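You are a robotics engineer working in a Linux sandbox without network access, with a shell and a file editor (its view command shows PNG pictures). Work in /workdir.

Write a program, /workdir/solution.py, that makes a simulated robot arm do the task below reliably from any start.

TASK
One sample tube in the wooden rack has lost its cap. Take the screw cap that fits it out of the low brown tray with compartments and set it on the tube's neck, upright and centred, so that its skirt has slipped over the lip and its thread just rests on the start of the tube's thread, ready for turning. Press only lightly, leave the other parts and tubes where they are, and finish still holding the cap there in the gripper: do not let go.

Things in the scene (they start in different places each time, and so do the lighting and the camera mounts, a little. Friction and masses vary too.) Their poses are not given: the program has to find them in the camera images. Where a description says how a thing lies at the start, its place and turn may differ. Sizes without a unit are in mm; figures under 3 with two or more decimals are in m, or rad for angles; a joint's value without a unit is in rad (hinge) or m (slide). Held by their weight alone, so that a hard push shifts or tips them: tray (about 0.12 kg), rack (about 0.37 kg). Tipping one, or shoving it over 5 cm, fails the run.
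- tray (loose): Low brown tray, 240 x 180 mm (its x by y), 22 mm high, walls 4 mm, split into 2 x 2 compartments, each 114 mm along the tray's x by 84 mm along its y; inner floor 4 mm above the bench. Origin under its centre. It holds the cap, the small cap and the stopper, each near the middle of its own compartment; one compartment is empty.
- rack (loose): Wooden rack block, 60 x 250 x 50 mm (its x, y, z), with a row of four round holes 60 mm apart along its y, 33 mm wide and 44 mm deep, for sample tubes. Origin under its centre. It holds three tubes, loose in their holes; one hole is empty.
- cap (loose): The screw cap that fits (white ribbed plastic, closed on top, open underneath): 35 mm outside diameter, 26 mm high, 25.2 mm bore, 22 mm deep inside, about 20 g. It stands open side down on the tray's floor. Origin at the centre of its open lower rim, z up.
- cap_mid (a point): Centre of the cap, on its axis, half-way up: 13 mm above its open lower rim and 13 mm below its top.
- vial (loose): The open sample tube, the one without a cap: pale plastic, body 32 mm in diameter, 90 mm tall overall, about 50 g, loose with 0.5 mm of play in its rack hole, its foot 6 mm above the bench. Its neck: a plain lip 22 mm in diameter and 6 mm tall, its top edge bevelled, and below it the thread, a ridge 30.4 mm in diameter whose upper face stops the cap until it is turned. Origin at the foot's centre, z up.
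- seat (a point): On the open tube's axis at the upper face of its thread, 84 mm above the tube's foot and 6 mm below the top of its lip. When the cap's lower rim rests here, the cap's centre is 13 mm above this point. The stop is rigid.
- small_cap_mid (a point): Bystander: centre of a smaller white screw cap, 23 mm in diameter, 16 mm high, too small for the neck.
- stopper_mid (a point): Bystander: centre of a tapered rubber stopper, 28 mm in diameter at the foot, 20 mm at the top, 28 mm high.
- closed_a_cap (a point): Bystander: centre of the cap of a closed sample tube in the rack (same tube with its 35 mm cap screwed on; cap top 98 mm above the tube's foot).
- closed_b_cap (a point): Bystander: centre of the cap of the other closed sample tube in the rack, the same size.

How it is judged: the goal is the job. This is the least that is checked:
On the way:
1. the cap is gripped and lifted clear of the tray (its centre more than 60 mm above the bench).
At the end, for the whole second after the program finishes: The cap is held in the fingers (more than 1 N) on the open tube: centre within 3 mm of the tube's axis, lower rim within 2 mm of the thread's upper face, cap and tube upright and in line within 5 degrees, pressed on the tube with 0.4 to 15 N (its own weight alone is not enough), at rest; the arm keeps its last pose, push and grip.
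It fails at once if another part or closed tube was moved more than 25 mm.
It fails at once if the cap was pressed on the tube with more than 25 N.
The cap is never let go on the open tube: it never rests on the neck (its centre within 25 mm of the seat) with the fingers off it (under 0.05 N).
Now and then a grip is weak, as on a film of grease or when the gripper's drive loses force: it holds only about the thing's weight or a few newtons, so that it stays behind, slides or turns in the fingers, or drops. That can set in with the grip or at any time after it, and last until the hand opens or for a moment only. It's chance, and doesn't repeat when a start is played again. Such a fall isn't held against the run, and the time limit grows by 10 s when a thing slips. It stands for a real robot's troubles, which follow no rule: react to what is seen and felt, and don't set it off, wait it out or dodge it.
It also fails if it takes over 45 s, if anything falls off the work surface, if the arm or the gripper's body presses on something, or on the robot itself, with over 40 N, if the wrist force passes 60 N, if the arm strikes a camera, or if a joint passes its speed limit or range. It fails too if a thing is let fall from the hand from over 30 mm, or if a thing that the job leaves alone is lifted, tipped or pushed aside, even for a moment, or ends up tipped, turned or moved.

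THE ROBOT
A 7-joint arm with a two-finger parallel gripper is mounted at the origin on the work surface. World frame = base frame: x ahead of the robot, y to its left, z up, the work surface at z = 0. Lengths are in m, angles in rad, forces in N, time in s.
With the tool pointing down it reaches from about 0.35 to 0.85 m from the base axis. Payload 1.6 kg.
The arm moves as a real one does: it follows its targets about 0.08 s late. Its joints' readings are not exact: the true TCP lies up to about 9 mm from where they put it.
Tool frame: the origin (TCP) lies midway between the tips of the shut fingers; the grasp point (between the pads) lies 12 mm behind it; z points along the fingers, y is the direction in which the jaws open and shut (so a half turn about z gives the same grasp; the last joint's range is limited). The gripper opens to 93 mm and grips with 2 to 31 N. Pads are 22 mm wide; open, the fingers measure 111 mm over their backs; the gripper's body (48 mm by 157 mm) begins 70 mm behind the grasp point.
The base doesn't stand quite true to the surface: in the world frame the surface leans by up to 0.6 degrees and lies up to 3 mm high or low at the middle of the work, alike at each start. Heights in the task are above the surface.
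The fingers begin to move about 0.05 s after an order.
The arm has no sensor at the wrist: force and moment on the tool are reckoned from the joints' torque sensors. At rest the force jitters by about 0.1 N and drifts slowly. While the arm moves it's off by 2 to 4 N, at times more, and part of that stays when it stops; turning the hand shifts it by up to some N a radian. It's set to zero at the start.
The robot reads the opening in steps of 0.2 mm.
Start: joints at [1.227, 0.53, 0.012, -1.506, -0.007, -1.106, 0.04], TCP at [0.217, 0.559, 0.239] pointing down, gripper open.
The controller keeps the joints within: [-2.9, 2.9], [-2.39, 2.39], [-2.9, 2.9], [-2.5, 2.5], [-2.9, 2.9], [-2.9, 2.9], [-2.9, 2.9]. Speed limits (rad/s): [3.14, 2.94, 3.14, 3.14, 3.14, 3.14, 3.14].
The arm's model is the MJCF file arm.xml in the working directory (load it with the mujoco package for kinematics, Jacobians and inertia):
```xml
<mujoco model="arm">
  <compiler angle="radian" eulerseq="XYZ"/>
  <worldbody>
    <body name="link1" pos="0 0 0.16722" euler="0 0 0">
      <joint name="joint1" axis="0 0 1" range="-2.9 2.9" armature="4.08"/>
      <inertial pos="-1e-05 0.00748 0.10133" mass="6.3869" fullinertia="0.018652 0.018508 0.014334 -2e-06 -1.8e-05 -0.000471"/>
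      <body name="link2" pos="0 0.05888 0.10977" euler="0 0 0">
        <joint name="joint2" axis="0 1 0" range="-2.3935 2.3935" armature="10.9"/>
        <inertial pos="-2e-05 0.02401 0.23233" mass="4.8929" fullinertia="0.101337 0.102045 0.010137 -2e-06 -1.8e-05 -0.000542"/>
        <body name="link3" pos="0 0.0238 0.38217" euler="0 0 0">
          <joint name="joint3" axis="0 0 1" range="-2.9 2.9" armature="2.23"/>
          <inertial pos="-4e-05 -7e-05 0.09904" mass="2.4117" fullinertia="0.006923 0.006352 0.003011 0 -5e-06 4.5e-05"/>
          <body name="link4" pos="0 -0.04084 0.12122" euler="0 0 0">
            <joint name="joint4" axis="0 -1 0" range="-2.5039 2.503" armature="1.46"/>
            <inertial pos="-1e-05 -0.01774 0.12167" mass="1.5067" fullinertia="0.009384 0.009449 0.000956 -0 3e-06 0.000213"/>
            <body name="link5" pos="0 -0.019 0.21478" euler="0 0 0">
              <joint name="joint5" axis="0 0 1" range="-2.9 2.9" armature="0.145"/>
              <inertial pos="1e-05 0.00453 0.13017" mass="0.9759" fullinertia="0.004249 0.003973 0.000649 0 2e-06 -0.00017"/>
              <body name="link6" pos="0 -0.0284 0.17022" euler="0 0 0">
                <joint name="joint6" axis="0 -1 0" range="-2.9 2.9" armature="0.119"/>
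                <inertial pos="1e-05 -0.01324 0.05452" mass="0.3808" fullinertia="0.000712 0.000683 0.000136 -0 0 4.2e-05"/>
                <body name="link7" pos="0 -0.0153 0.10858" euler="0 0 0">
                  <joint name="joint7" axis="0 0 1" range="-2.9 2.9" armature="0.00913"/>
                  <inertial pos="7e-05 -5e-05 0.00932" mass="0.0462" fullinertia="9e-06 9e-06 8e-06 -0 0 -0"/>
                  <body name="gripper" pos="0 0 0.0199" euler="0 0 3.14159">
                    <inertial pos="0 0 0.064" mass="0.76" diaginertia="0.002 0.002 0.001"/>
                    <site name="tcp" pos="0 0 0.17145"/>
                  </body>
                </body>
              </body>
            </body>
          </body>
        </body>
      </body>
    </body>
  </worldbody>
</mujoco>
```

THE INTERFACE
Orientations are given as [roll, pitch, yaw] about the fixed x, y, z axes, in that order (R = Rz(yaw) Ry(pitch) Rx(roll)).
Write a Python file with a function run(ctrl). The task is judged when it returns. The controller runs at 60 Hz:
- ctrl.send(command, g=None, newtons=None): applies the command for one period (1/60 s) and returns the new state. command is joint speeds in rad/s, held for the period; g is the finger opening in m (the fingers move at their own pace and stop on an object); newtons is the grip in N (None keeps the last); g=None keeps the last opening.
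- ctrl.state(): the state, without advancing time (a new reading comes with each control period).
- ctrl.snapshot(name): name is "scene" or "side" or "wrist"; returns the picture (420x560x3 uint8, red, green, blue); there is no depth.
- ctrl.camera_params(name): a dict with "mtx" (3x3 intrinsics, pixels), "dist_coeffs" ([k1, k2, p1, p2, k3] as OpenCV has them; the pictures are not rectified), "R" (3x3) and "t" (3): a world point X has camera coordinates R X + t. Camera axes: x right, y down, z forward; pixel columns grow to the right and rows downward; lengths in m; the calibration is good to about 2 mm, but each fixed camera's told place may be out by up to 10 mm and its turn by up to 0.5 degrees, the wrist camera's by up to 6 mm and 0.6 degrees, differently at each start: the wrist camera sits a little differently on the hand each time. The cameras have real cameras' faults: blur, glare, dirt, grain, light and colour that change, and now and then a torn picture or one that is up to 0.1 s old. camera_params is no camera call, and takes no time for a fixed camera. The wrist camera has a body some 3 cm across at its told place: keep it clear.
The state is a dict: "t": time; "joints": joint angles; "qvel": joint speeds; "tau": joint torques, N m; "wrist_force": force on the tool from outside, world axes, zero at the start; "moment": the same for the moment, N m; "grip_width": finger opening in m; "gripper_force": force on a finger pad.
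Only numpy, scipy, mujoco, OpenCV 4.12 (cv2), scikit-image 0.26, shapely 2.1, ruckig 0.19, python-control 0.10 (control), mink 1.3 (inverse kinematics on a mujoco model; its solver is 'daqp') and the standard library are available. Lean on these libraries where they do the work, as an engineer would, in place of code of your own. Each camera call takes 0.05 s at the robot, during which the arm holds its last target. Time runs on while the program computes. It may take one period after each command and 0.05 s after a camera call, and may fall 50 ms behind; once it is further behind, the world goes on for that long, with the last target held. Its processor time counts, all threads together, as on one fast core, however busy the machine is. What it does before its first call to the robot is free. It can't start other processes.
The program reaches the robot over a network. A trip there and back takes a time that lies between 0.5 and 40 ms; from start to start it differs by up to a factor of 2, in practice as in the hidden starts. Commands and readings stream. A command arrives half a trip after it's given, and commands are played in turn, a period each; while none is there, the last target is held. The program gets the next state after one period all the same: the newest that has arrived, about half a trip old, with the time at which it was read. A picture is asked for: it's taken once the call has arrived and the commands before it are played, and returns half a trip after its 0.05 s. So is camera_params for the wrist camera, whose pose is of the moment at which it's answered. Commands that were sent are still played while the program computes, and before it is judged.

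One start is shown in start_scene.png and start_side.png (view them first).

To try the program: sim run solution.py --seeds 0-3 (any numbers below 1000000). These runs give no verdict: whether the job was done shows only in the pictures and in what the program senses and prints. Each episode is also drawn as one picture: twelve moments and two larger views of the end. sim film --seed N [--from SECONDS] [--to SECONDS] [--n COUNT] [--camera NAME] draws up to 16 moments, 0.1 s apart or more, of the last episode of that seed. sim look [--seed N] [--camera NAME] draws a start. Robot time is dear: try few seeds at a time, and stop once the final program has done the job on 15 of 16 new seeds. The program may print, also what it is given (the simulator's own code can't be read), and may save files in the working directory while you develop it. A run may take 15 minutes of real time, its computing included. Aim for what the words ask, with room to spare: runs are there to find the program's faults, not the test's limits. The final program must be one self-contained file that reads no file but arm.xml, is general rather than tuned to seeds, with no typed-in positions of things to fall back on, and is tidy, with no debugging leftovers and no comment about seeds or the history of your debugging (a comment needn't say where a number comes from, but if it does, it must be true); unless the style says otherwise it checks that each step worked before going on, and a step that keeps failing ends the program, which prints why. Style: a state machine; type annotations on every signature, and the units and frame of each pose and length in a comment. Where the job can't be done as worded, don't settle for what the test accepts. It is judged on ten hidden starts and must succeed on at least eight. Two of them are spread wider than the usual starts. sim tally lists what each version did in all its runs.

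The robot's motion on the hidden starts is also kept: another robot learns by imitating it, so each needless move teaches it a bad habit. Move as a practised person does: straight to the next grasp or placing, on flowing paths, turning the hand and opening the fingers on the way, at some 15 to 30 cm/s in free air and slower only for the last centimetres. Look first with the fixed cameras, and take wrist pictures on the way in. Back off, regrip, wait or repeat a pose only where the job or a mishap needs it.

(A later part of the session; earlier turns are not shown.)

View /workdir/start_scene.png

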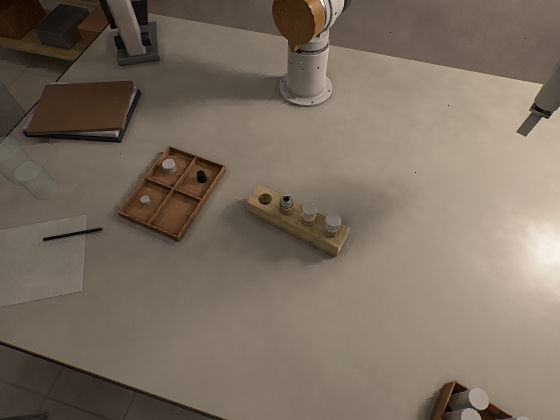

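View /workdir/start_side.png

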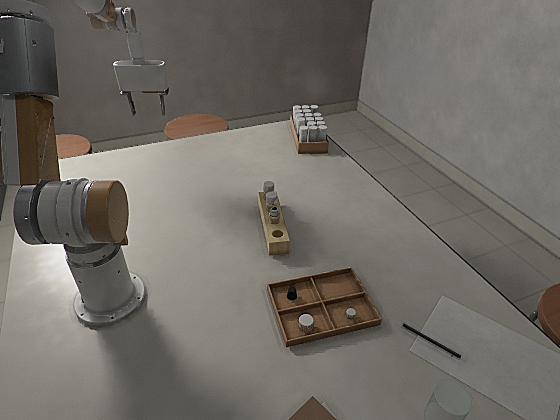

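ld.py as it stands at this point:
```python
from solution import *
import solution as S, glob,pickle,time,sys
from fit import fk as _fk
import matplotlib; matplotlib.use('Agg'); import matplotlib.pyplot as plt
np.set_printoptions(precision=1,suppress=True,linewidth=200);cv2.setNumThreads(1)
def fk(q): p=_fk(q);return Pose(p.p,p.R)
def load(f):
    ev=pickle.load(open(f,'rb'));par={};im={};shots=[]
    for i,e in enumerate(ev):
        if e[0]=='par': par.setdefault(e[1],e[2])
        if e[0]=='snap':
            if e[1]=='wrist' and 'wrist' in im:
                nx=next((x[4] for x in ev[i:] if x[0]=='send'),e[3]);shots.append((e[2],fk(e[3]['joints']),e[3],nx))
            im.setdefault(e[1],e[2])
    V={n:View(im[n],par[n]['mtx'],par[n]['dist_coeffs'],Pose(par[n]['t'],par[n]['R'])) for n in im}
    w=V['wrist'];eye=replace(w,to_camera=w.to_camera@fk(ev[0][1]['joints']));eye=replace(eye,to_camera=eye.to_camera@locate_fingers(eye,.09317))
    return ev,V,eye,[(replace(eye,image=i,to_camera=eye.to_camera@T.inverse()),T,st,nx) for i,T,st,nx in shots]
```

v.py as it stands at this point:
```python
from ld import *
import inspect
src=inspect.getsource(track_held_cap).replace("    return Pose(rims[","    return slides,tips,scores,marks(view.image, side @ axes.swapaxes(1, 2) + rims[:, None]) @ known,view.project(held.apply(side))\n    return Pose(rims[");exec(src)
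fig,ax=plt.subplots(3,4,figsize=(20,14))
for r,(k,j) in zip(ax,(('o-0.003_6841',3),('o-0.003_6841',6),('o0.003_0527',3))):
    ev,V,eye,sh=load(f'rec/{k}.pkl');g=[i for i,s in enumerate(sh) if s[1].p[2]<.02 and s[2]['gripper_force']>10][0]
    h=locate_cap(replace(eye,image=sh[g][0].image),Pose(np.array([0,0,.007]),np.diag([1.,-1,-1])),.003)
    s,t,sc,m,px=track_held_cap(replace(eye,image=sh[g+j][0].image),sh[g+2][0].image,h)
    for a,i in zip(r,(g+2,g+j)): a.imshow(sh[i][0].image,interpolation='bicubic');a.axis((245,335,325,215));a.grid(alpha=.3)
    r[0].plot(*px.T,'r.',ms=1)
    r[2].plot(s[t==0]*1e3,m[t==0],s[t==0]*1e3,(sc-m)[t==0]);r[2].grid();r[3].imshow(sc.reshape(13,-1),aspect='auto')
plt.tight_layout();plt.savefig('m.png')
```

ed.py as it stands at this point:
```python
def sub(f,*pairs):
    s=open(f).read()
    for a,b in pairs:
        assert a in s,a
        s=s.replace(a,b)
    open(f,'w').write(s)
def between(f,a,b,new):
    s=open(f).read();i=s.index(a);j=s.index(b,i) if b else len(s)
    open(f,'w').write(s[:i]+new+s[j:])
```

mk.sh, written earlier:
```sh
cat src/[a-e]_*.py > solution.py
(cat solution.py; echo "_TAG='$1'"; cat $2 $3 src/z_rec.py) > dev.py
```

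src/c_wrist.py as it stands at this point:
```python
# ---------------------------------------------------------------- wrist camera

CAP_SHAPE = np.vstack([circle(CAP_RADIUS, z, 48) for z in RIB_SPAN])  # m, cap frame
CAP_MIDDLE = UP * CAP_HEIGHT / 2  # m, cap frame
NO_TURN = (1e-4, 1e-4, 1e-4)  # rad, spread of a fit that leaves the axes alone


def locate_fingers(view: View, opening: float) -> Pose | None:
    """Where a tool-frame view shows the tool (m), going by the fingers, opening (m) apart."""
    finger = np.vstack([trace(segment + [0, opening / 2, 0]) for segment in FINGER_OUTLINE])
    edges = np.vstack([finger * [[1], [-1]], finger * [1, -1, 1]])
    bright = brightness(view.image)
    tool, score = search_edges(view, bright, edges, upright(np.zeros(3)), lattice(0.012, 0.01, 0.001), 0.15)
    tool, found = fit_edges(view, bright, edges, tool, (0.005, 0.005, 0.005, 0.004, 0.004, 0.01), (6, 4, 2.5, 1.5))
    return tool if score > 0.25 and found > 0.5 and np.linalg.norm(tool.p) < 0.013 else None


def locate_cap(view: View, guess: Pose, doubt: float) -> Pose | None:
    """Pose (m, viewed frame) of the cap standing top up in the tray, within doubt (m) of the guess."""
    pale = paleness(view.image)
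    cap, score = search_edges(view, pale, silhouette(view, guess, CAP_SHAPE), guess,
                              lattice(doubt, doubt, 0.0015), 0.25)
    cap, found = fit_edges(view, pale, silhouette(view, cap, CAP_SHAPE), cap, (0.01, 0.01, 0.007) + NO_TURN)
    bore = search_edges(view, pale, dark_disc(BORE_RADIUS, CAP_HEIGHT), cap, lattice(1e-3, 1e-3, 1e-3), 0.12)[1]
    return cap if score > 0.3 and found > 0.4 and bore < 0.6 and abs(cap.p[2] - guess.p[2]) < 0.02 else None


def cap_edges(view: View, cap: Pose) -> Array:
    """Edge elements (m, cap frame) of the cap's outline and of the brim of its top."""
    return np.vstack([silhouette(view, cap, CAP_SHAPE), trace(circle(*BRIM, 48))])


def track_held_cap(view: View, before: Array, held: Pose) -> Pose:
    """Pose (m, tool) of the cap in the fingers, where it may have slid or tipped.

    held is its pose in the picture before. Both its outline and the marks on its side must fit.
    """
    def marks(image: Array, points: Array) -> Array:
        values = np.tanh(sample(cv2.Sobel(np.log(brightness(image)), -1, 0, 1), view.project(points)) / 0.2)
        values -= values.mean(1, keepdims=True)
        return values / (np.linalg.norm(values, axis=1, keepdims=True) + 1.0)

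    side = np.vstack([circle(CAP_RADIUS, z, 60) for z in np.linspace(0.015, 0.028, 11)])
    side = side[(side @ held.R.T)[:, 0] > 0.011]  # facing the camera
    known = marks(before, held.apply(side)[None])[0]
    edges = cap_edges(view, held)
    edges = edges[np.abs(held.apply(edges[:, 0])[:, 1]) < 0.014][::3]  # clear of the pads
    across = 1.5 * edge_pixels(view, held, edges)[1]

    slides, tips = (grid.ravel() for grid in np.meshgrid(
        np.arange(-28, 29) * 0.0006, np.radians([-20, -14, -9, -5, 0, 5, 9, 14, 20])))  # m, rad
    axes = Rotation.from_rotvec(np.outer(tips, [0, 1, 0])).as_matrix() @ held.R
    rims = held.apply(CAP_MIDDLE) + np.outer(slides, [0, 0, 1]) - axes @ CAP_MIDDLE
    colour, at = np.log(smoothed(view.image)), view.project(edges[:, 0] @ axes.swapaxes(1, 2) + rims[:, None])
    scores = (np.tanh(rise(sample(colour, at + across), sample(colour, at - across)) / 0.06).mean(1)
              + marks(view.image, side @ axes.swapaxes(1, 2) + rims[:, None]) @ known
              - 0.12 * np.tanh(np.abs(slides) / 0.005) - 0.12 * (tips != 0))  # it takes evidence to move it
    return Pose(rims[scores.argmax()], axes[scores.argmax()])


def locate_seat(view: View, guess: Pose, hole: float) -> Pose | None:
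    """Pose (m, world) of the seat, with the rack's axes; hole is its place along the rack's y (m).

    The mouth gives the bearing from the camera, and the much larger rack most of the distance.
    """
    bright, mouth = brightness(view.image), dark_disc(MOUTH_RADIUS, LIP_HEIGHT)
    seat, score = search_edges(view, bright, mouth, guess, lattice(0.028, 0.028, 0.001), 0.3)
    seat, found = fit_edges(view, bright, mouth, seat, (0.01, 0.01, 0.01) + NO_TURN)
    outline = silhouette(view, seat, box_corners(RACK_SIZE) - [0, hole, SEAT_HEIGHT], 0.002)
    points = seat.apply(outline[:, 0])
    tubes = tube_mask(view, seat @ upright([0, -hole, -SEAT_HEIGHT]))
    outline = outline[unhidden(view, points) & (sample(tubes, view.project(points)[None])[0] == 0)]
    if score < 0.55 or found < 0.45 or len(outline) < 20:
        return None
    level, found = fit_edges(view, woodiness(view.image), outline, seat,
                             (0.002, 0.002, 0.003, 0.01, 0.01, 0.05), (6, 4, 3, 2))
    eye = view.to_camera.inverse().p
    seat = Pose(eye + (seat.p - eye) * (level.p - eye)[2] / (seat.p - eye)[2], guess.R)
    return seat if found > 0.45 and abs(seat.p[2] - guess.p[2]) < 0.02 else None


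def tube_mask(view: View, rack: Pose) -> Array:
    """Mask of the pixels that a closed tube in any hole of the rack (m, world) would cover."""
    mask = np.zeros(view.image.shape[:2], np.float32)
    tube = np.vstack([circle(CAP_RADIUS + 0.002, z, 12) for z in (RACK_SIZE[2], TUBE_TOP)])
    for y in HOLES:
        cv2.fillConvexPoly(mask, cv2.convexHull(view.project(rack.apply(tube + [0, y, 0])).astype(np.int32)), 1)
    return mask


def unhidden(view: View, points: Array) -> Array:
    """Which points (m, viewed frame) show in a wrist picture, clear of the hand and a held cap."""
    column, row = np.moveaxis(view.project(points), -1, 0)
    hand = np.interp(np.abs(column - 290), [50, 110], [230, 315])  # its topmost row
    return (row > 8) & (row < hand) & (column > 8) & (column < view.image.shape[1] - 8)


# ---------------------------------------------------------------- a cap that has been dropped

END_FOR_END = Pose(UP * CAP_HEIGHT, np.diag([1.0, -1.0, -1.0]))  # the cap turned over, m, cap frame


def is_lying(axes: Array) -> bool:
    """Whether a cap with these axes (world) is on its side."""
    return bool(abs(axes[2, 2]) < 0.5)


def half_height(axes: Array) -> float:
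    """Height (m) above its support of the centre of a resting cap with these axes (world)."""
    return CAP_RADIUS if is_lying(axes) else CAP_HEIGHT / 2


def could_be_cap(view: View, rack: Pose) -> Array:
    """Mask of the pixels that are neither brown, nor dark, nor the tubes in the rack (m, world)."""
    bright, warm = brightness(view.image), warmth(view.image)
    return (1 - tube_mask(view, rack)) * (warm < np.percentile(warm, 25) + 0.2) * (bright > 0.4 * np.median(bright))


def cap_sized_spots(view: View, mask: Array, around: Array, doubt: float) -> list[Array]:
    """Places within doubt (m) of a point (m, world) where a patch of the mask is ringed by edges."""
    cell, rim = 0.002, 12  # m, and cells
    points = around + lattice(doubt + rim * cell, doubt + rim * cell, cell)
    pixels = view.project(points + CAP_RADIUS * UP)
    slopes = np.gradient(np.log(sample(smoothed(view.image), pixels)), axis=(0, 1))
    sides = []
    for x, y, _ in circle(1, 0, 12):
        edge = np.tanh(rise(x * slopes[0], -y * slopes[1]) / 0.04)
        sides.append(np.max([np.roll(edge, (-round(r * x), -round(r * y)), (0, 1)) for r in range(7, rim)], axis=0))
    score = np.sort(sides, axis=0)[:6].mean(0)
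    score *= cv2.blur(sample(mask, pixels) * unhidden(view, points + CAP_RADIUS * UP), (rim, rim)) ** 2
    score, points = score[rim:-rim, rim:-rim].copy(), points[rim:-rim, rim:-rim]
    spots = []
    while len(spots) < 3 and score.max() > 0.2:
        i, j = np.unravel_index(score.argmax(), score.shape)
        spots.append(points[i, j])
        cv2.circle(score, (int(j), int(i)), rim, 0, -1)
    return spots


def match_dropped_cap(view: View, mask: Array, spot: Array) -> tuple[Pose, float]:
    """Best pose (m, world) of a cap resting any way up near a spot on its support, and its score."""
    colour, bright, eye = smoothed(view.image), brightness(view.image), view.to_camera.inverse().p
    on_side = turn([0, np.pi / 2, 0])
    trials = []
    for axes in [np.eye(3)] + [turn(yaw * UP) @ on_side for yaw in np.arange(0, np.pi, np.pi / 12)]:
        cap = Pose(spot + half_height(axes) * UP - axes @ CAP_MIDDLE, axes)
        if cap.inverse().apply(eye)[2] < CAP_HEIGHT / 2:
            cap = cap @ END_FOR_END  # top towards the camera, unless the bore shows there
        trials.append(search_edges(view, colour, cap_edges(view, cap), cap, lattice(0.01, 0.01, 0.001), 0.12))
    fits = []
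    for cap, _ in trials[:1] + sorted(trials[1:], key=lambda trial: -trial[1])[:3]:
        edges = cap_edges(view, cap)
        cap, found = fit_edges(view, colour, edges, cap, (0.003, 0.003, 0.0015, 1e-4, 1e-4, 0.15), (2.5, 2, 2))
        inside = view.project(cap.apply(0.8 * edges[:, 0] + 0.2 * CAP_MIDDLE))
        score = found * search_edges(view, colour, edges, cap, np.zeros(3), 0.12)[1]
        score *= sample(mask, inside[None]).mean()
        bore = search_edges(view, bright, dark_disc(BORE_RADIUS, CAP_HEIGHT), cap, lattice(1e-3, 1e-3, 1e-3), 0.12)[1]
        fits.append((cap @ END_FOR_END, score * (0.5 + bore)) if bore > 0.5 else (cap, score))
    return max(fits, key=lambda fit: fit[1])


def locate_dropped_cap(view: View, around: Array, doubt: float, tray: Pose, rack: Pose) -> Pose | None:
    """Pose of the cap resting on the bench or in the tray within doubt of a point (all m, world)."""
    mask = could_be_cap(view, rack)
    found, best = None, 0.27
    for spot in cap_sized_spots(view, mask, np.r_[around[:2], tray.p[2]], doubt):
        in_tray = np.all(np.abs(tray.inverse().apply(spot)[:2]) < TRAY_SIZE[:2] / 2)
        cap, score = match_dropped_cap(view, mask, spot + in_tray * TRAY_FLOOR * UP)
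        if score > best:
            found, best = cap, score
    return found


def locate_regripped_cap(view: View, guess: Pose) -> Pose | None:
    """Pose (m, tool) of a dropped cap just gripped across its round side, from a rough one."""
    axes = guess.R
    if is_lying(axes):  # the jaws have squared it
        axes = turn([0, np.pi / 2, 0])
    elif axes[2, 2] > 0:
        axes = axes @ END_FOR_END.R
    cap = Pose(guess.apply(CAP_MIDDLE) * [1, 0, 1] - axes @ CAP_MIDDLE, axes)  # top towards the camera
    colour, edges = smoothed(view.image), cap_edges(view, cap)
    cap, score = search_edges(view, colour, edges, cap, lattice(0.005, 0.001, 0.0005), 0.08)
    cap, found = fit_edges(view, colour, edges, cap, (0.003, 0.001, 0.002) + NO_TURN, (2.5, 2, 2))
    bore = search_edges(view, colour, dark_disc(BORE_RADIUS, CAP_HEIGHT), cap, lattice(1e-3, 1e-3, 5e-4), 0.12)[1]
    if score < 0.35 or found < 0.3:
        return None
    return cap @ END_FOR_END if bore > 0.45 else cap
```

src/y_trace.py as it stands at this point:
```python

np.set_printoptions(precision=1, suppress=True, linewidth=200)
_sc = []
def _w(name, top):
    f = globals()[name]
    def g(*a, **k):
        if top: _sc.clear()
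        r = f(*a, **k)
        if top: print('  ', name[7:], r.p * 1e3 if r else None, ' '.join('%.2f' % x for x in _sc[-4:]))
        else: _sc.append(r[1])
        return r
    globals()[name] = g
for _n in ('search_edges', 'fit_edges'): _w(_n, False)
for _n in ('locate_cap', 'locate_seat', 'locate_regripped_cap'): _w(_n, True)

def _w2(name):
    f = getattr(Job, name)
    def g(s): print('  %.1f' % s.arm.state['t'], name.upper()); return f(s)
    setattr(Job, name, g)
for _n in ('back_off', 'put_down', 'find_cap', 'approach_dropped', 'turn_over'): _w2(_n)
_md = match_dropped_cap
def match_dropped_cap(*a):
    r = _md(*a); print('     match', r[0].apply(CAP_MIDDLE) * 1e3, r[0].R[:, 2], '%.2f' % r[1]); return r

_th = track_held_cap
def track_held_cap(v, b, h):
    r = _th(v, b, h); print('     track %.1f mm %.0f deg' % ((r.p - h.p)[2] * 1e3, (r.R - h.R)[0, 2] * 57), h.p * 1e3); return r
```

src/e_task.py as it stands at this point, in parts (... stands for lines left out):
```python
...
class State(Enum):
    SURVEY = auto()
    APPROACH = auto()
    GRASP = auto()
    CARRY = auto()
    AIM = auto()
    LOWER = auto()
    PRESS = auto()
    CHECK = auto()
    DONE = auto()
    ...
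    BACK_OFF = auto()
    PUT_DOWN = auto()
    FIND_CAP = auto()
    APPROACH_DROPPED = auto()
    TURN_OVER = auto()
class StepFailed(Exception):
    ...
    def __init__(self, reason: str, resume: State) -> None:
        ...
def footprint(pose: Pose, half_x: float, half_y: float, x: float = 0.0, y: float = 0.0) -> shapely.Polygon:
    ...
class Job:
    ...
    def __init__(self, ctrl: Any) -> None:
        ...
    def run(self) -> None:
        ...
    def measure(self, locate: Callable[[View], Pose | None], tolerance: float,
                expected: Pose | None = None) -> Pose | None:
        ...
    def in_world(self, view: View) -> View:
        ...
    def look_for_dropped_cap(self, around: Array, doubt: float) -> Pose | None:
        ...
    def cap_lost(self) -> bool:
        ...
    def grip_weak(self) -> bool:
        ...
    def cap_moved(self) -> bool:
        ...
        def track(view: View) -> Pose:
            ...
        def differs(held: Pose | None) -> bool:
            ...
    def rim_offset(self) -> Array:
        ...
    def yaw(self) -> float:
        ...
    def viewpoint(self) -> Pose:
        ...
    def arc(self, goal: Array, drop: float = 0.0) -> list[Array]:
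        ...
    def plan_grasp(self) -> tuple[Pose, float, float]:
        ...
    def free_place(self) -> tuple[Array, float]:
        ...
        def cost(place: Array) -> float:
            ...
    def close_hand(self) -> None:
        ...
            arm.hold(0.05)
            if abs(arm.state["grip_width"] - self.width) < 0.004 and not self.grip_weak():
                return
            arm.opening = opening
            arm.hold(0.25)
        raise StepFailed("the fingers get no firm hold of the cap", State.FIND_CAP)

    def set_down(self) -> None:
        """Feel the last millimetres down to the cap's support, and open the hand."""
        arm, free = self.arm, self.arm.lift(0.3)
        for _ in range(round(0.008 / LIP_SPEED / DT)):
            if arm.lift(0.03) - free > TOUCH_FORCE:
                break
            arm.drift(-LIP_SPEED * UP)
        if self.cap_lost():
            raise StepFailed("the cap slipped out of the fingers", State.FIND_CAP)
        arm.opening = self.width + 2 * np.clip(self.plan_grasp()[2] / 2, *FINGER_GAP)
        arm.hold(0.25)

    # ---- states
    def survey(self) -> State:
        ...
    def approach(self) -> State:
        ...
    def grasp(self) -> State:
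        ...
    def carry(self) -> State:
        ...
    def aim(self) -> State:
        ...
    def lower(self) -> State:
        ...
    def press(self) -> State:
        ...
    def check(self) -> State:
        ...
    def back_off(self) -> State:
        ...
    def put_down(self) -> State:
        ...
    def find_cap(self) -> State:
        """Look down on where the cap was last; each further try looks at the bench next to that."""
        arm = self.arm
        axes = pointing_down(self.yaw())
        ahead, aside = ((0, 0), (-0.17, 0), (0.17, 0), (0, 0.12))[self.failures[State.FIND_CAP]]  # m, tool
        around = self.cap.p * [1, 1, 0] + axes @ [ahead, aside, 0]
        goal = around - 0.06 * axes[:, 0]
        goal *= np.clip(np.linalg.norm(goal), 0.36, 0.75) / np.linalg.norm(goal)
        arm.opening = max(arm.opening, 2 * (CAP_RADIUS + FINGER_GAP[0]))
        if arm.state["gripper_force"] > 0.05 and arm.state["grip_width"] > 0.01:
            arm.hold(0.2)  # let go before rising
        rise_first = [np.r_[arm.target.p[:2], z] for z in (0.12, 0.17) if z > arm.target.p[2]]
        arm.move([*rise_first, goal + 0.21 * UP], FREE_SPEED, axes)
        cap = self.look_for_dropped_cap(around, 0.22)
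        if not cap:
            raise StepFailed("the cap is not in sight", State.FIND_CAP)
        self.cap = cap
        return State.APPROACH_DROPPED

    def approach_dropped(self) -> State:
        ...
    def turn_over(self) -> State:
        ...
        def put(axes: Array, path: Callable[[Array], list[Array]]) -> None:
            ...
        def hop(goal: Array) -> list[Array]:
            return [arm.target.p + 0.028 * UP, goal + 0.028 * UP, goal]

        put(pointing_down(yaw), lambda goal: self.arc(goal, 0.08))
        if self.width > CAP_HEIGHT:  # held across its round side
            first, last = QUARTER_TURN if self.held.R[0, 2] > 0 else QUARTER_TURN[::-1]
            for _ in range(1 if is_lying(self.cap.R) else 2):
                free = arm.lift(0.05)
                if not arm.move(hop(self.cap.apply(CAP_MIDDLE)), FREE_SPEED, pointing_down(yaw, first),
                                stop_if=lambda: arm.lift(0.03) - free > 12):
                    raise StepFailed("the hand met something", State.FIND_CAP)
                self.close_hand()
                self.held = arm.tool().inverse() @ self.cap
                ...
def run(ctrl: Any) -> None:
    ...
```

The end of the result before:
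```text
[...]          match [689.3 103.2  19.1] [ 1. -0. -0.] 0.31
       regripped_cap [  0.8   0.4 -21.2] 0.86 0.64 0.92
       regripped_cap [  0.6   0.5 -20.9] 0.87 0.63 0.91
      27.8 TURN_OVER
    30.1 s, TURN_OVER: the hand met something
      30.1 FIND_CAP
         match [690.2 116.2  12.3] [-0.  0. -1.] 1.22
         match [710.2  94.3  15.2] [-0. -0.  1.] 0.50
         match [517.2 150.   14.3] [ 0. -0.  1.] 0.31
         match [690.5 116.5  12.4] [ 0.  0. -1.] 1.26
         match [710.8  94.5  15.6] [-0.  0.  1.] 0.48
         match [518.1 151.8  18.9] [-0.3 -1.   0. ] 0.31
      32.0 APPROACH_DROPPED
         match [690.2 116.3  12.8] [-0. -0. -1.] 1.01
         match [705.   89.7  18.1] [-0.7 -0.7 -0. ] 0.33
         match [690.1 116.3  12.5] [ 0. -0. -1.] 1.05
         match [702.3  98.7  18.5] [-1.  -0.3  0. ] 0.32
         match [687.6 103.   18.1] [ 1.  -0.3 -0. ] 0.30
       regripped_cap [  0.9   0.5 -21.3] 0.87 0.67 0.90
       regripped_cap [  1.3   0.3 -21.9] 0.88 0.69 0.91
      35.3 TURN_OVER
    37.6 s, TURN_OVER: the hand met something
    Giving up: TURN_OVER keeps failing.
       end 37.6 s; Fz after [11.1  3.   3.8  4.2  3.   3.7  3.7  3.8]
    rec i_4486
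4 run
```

```bash
cd /workdir; cat > v.py <<'E'
from ld import *
ev,V,eye,sh=load('rec/i_6267.pkl');sh=[s for s in sh if 8<s[2]['t']<21];print([round(s[2]['t'],1) for s in sh])
pick=[min(sh,key=lambda s:abs(s[2]['t']-t)) for t in(9.6,12,16.4,18.3)]
fig,ax=plt.subplots(2,2,figsize=(19,14))
for a,s in zip(ax.ravel(),pick): a.imshow(s[0].image,interpolation='bicubic');a.plot(*s[0].project(np.array([[.553,-.045,.018],[.4274,-.078,.017],[.442,-.1,.018]])).T,'r+');a.axis((0,560,420,0))
plt.tight_layout();plt.savefig('m.png')
E
python v.py
```

View /workdir/m.png

```text
[8.8, 9.1, 9.3, 9.5, 9.7, 9.9, 11.2, 11.4, 16.2, 16.4, 16.7, 18.2, 18.4, 18.6, 20.4, 20.4]
```

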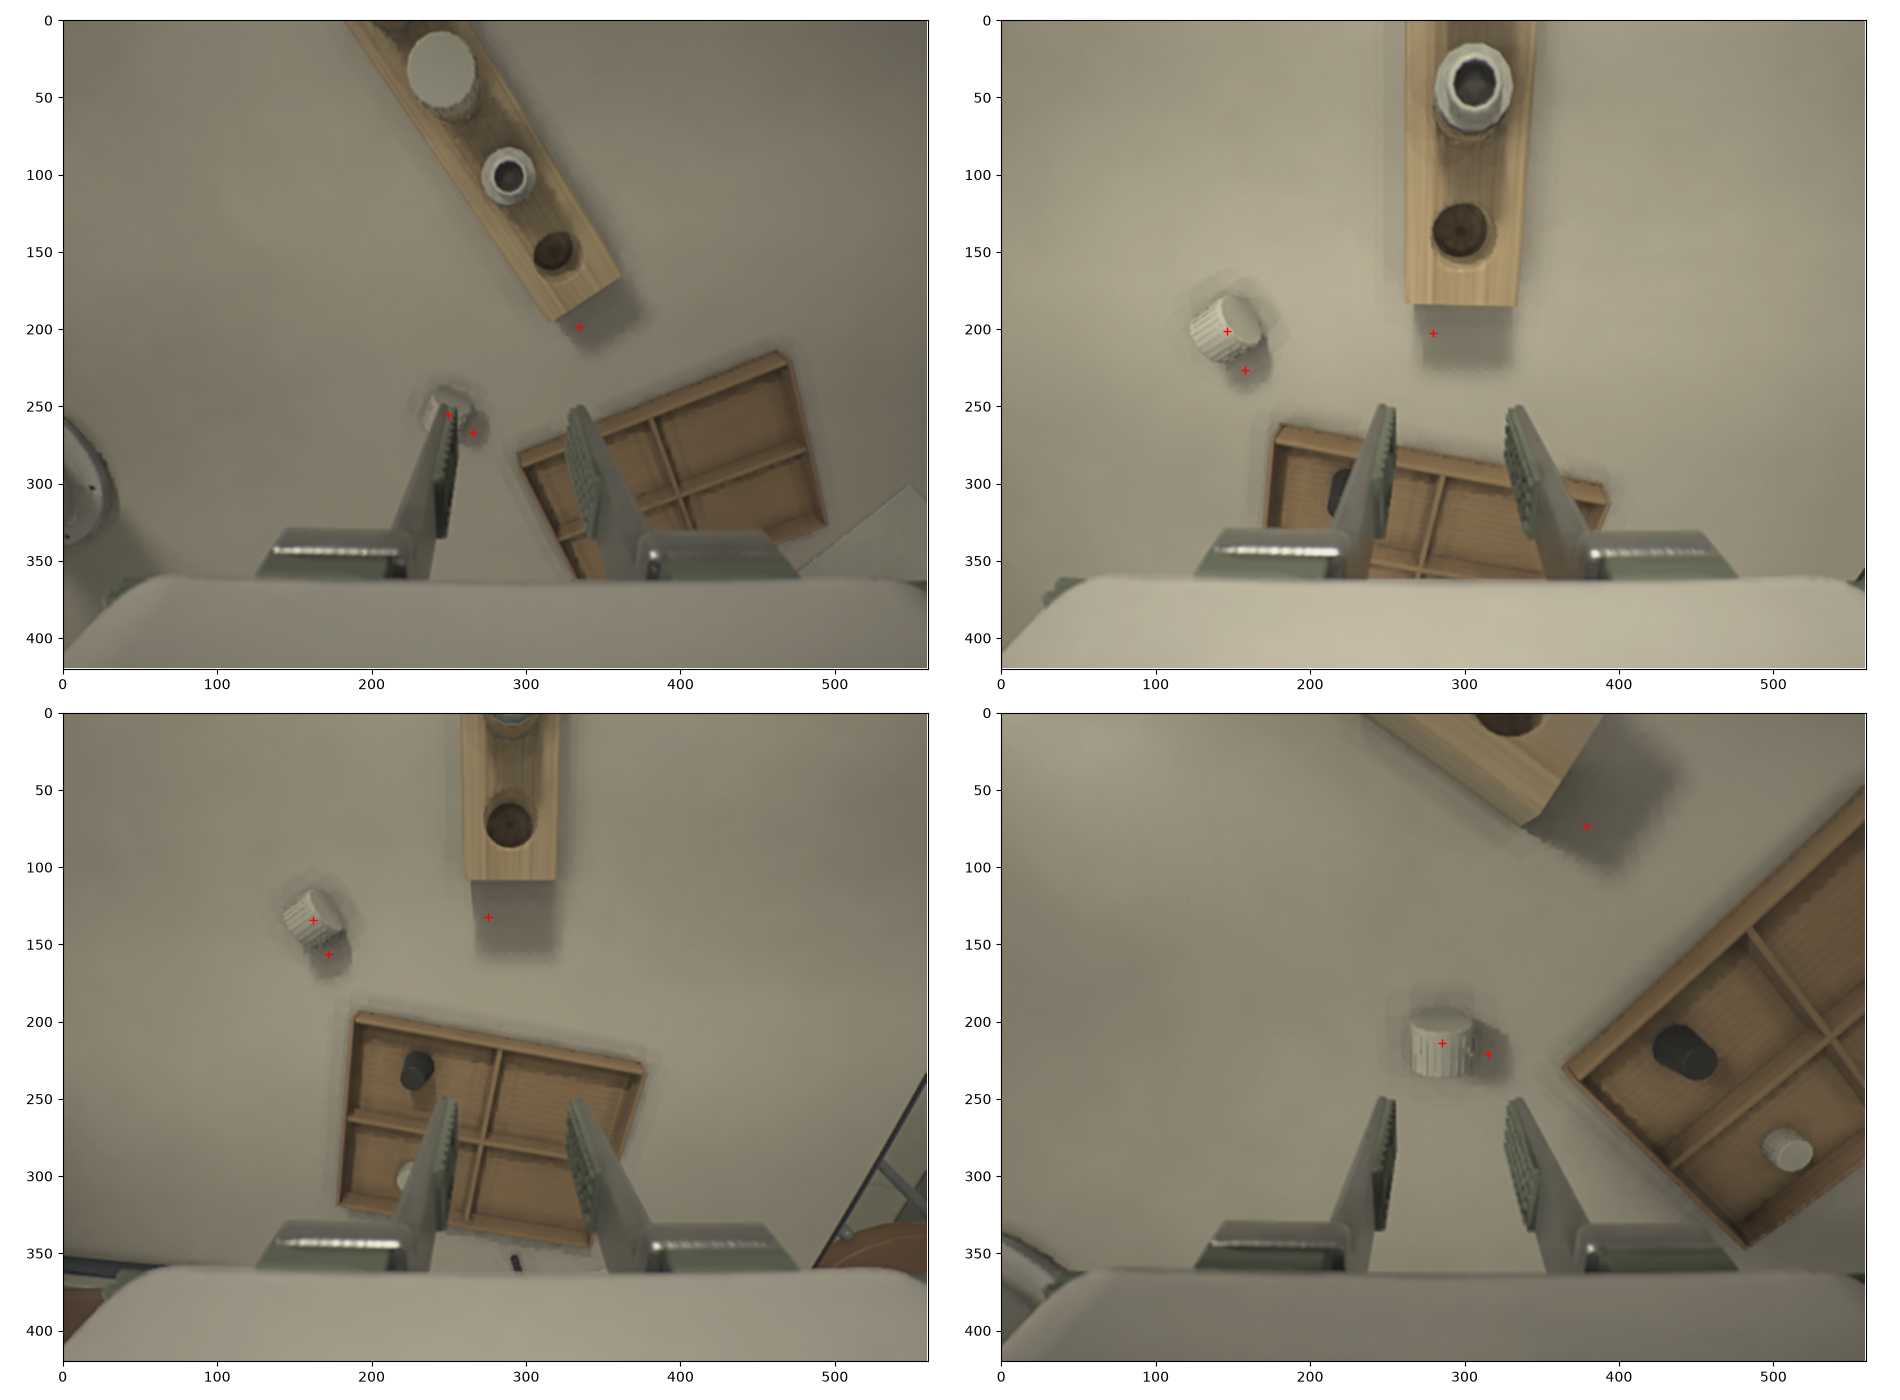

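```bash
cd /workdir; python - <<'E'
from ed import *
sub('src/c_wrist.py',('''        inside = view.project(cap.apply(0.8 * edges[:, 0] + 0.2 * CAP_MIDDLE))
        score = found * search_edges(view, colour, edges, cap, np.zeros(3), 0.12)[1]
        score *= sample(mask, inside[None]).mean()
''','''        score = found * search_edges(view, colour, edges, cap, np.zeros(3), 0.12)[1]
        score *= looks_like_plastic(view, mask, bright, cap)
'''),("def match_dropped_cap",'''def looks_like_plastic(view: View, mask: Array, bright: Array, cap: Pose) -> float:
    """About 1 if a cap at this pose (m, world) covers a pale, ribbed patch; 0 on wood or a shadow."""
    outline = silhouette(view, cap, CAP_SHAPE)[:, 0] - CAP_MIDDLE
    rings = view.project(cap.apply(CAP_MIDDLE + np.multiply.outer([0.3, 0.55, 0.8, 1.6], outline)))
    inside, outside = rings[:3], rings[3:]
    contrast = np.percentile(sample(bright, inside), 80) / np.median(sample(bright, outside))
    score = sample(mask, inside)[-1].mean() * np.interp(contrast, [0.8, 1.0], [0, 1])
    if is_lying(cap.R):
        side = cap.apply(np.stack([circle(CAP_RADIUS, z, 96) for z in (0.008, 0.012, 0.016)]))
        shades = np.log(sample(bright, view.project(side))).mean(0)
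        ripple = np.abs(2 * shades - np.roll(shades, 2) - np.roll(shades, -2))[side[0, :, 2] > cap.p[2] + 0.008]
        score *= np.interp(np.median(ripple), [0.01, 0.06], [0.4, 1.3])
    return float(score)


def match_dropped_cap'''),("None, 0.27\n","None, 0.33\n"))
sub('src/e_task.py',("((0, 0), (-0.17, 0), (0.17, 0), (0, 0.12))","((-0.03, 0), (-0.19, 0), (0.14, 0), (0, 0.12))"),
('''                free = arm.lift(0.05)
                if not arm.move(hop(self.cap.apply(CAP_MIDDLE)), FREE_SPEED, pointing_down(yaw, first),
                                stop_if=lambda: arm.lift(0.03) - free > 12):
                    raise StepFailed("the hand met something", State.FIND_CAP)
''','''                free = arm.lift(0.05)
                if not arm.move([self.cap.apply(CAP_MIDDLE) + 0.006 * UP], FREE_SPEED, pointing_down(yaw, first),
                                stop_if=lambda: arm.lift(0.03) - free > 12):
                    raise StepFailed("the hand met something", State.FIND_CAP)
                self.feel_down(0.005)
'''),
('''    def set_down(self) -> None:
        """Feel the last millimetres down to the cap's support, and open the hand."""
        arm, free = self.arm, self.arm.lift(0.3)
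        for _ in range(round(0.008 / LIP_SPEED / DT)):''','''    def feel_down(self, distance: float) -> None:
        """Sink slowly by a distance (m), or until something is touched."""
        arm, free = self.arm, self.arm.lift(0.3)
        for _ in range(round(distance / LIP_SPEED / DT)):'''),
('''            arm.drift(-LIP_SPEED * UP)
''','''            arm.drift(-LIP_SPEED * UP)

    def set_down(self) -> None:
        """Feel the last millimetres down to the cap's support, and open the hand."""
        arm = self.arm
        self.feel_down(0.008)
'''))
E
sh mk.sh j src/y_trace.py src/x_drop.py; cat > t3.py <<'E'
from ld import *
for f in sorted(glob.glob('rec/[ei]_*')):
    ev,V,eye,sh=load(f);fx=[V['scene'],V['side']];tray,c0=find_in_box(fx,TRAY_SIZE,cap_spots);rack,s0=find_in_box(fx,RACK_SIZE,seat_spots);t0=6;print(f)
    for v,T,st,_ in sh:
        if st['t']>t0+.7 and st['gripper_force']<1:
            t0=st['t'];m=could_be_cap(v,rack);r=[match_dropped_cap(v,m,s) for s in cap_sized_spots(v,m,T.p*[1,1,0]+UP*.001,.22)]
            print('  %.1f'%t0,' | '.join('%s %s %.2f'%(c.apply(CAP_MIDDLE)[:2].round(3)*1e3,c.R[:,2],s) for c,s in sorted(r,key=lambda x:-x[1])))
E
python t3.py
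```

```text
rec/e_2397.pkl
  7.6 [605. -61.] [-0. -0. -1.] 1.27 | [591. -65.] [ 0.7 -0.7 -0. ] 0.24 | [575. -81.] [-0. -0.  1.] 0.00
  9.3 [603. -60.] [ 0. -0. -1.] 1.00 | [604. 100.] [ 0. -0.  1.] 0.08 | [544. 120.] [-0.  0.  1.] 0.08
  25.2 [466.   2.] [-0.  0.  1.] 0.68 | [586. 140.] [ 0. -0.  1.] 0.12 | [600. 108.] [-0. -0.  1.] 0.10
rec/e_2925.pkl
  8.5 [708.  22.] [ 0.  0. -1.] 1.02 | [510.  -0.] [0. 0. 1.] 0.14 | [687.   3.] [-0. -0. -1.] 0.12
  10.4 [706.  21.] [-0. -0. -1.] 1.03 | [695.  23.] [-0.5  0.9 -0. ] 0.23 | [525.  -3.] [-0. -0.  1.] 0.18
  26.2 [642.  82.] [0. 0. 1.] 0.68 | [430. 178.] [ 0.7  0.7 -0. ] 0.16 | [496.  -2.] [ 0. -0.  1.] 0.11
rec/i_2066.pkl
  6.9 [496. -41.] [-0.  0.  1.] 0.95 | [ 601. -161.] [0. 0. 1.] 0.11 | [ 498. -131.] [-0.  0.  1.] 0.06
  8.5 [495. -41.] [-0. -0.  1.] 0.88 | [ 598. -146.] [-0. -0.  1.] 0.09 | [420. 119.] [ 0.5 -0.9  0. ] 0.07
rec/i_4486.pkl
  7.7 [584. 129.] [ 0.  0. -1.] 1.23 | [588. 113.] [-0.7 -0.7  0. ] 0.25 | [576. -40.] [-0.  0.  1.] 0.12
  9.5 [581. 129.] [ 0. -0. -1.] 1.00 | [577. -37.] [0. 0. 1.] 0.13 | [594. 121.] [ 0.6  0.8 -0. ] 0.11
  16.8 [688. 116.] [-0.  0. -1.] 1.32 | [701. 102.] [-0.7  0.7  0. ] 0.25 | [510. 162.] [ 0.5 -0.8  0. ] 0.15
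  18.4 [688. 116.] [-0. -0. -1.] 1.04 | [569. -28.] [0. 0. 1.] 0.09 | [700.  96.] [-1.  -0.3  0. ] 0.07
  24.3 [689. 116.] [-0.  0. -1.] 1.28 | [696. 101.] [-0.7 -0.7  0. ] 0.21 | [516. 150.] [ 0. -0.  1.] 0.12
  25.9 [689. 116.] [-0. -0. -1.] 1.03 | [576. -29.] [-0.  0.  1.] 0.08 | [700. 100.] [-1.  -0.2 -0. ] 0.04
  31.8 [690. 116.] [-0.  0. -1.] 1.23 | [703. 102.] [-0.7  0.7 -0. ] 0.22 | [522. 144.] [0. 0. 1.] 0.18
  33.4 [690. 116.] [-0. -0. -1.] 1.02 | [568. -27.] [-0.  0.  1.] 0.11 | [702.  98.] [-1.  -0.3 -0. ] 0.06
  39.0 [574. -32.] [-0.9  0.5 -0. ] 0.12 | [836. 138.] [0. 0. 1.] 0.10 | [761. 100.] [-0. -0.  1.] 0.10
rec/i_6267.pkl
  8.8 [541. 101.] [-0.5 -0.9 -0. ] 0.08 | [583. -41.] [-0.  0.  1.] 0.01 | [555. -47.] [-1.  -0.2 -0. ] 0.00
  9.7 [541. 101.] [-0.5 -0.9  0. ] 0.09 | [585. -38.] [-0.1  1.   0. ] 0.00 | [557. -42.] [-0. -0.  1.] 0.00
  11.2 [427. -77.] [0.7 0.7 0. ] 0.67 | [427. -77.] [0.7 0.7 0. ] 0.66 | [443. -91.] [-0.  0. -1.] 0.09
  16.2 [428. -77.] [0.7 0.7 0. ] 0.58 | [433. -76.] [0.8 0.5 0. ] 0.39 | [445. -99.] [-0.  0.  1.] 0.00
  18.2 [427. -78.] [0.7 0.7 0. ] 0.46 | [ 542. -269.] [-0. -0.  1.] 0.09 | [440. -96.] [-0.  0.  1.] 0.02
  27.4 [709.  -6.] [-0.  0.  1.] 0.70 | [564.  81.] [ 0. -0.  1.] 0.18 | [510. 112.] [-0. -0.  1.] 0.06
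rec/i_6629.pkl
  7.7 [607. -65.] [-0. -0. -1.] 1.11 | [ 377. -140.] [ 0.9 -0.5 -0. ] 0.16 | [438. -49.] [-0. -0. -1.] 0.03
  9.4 [606. -64.] [-0. -0. -1.] 1.05 | [428. -55.] [ 0.5  0.9 -0. ] 0.00 | [445. -36.] [ 0. -0.  1.] 0.00
  24.6 [450. 164.] [-0.  0.  1.] 0.71 | [569. 245.] [ 0. -0.  1.] 0.14 | [574. 226.] [-0.  0.  1.] 0.07
```

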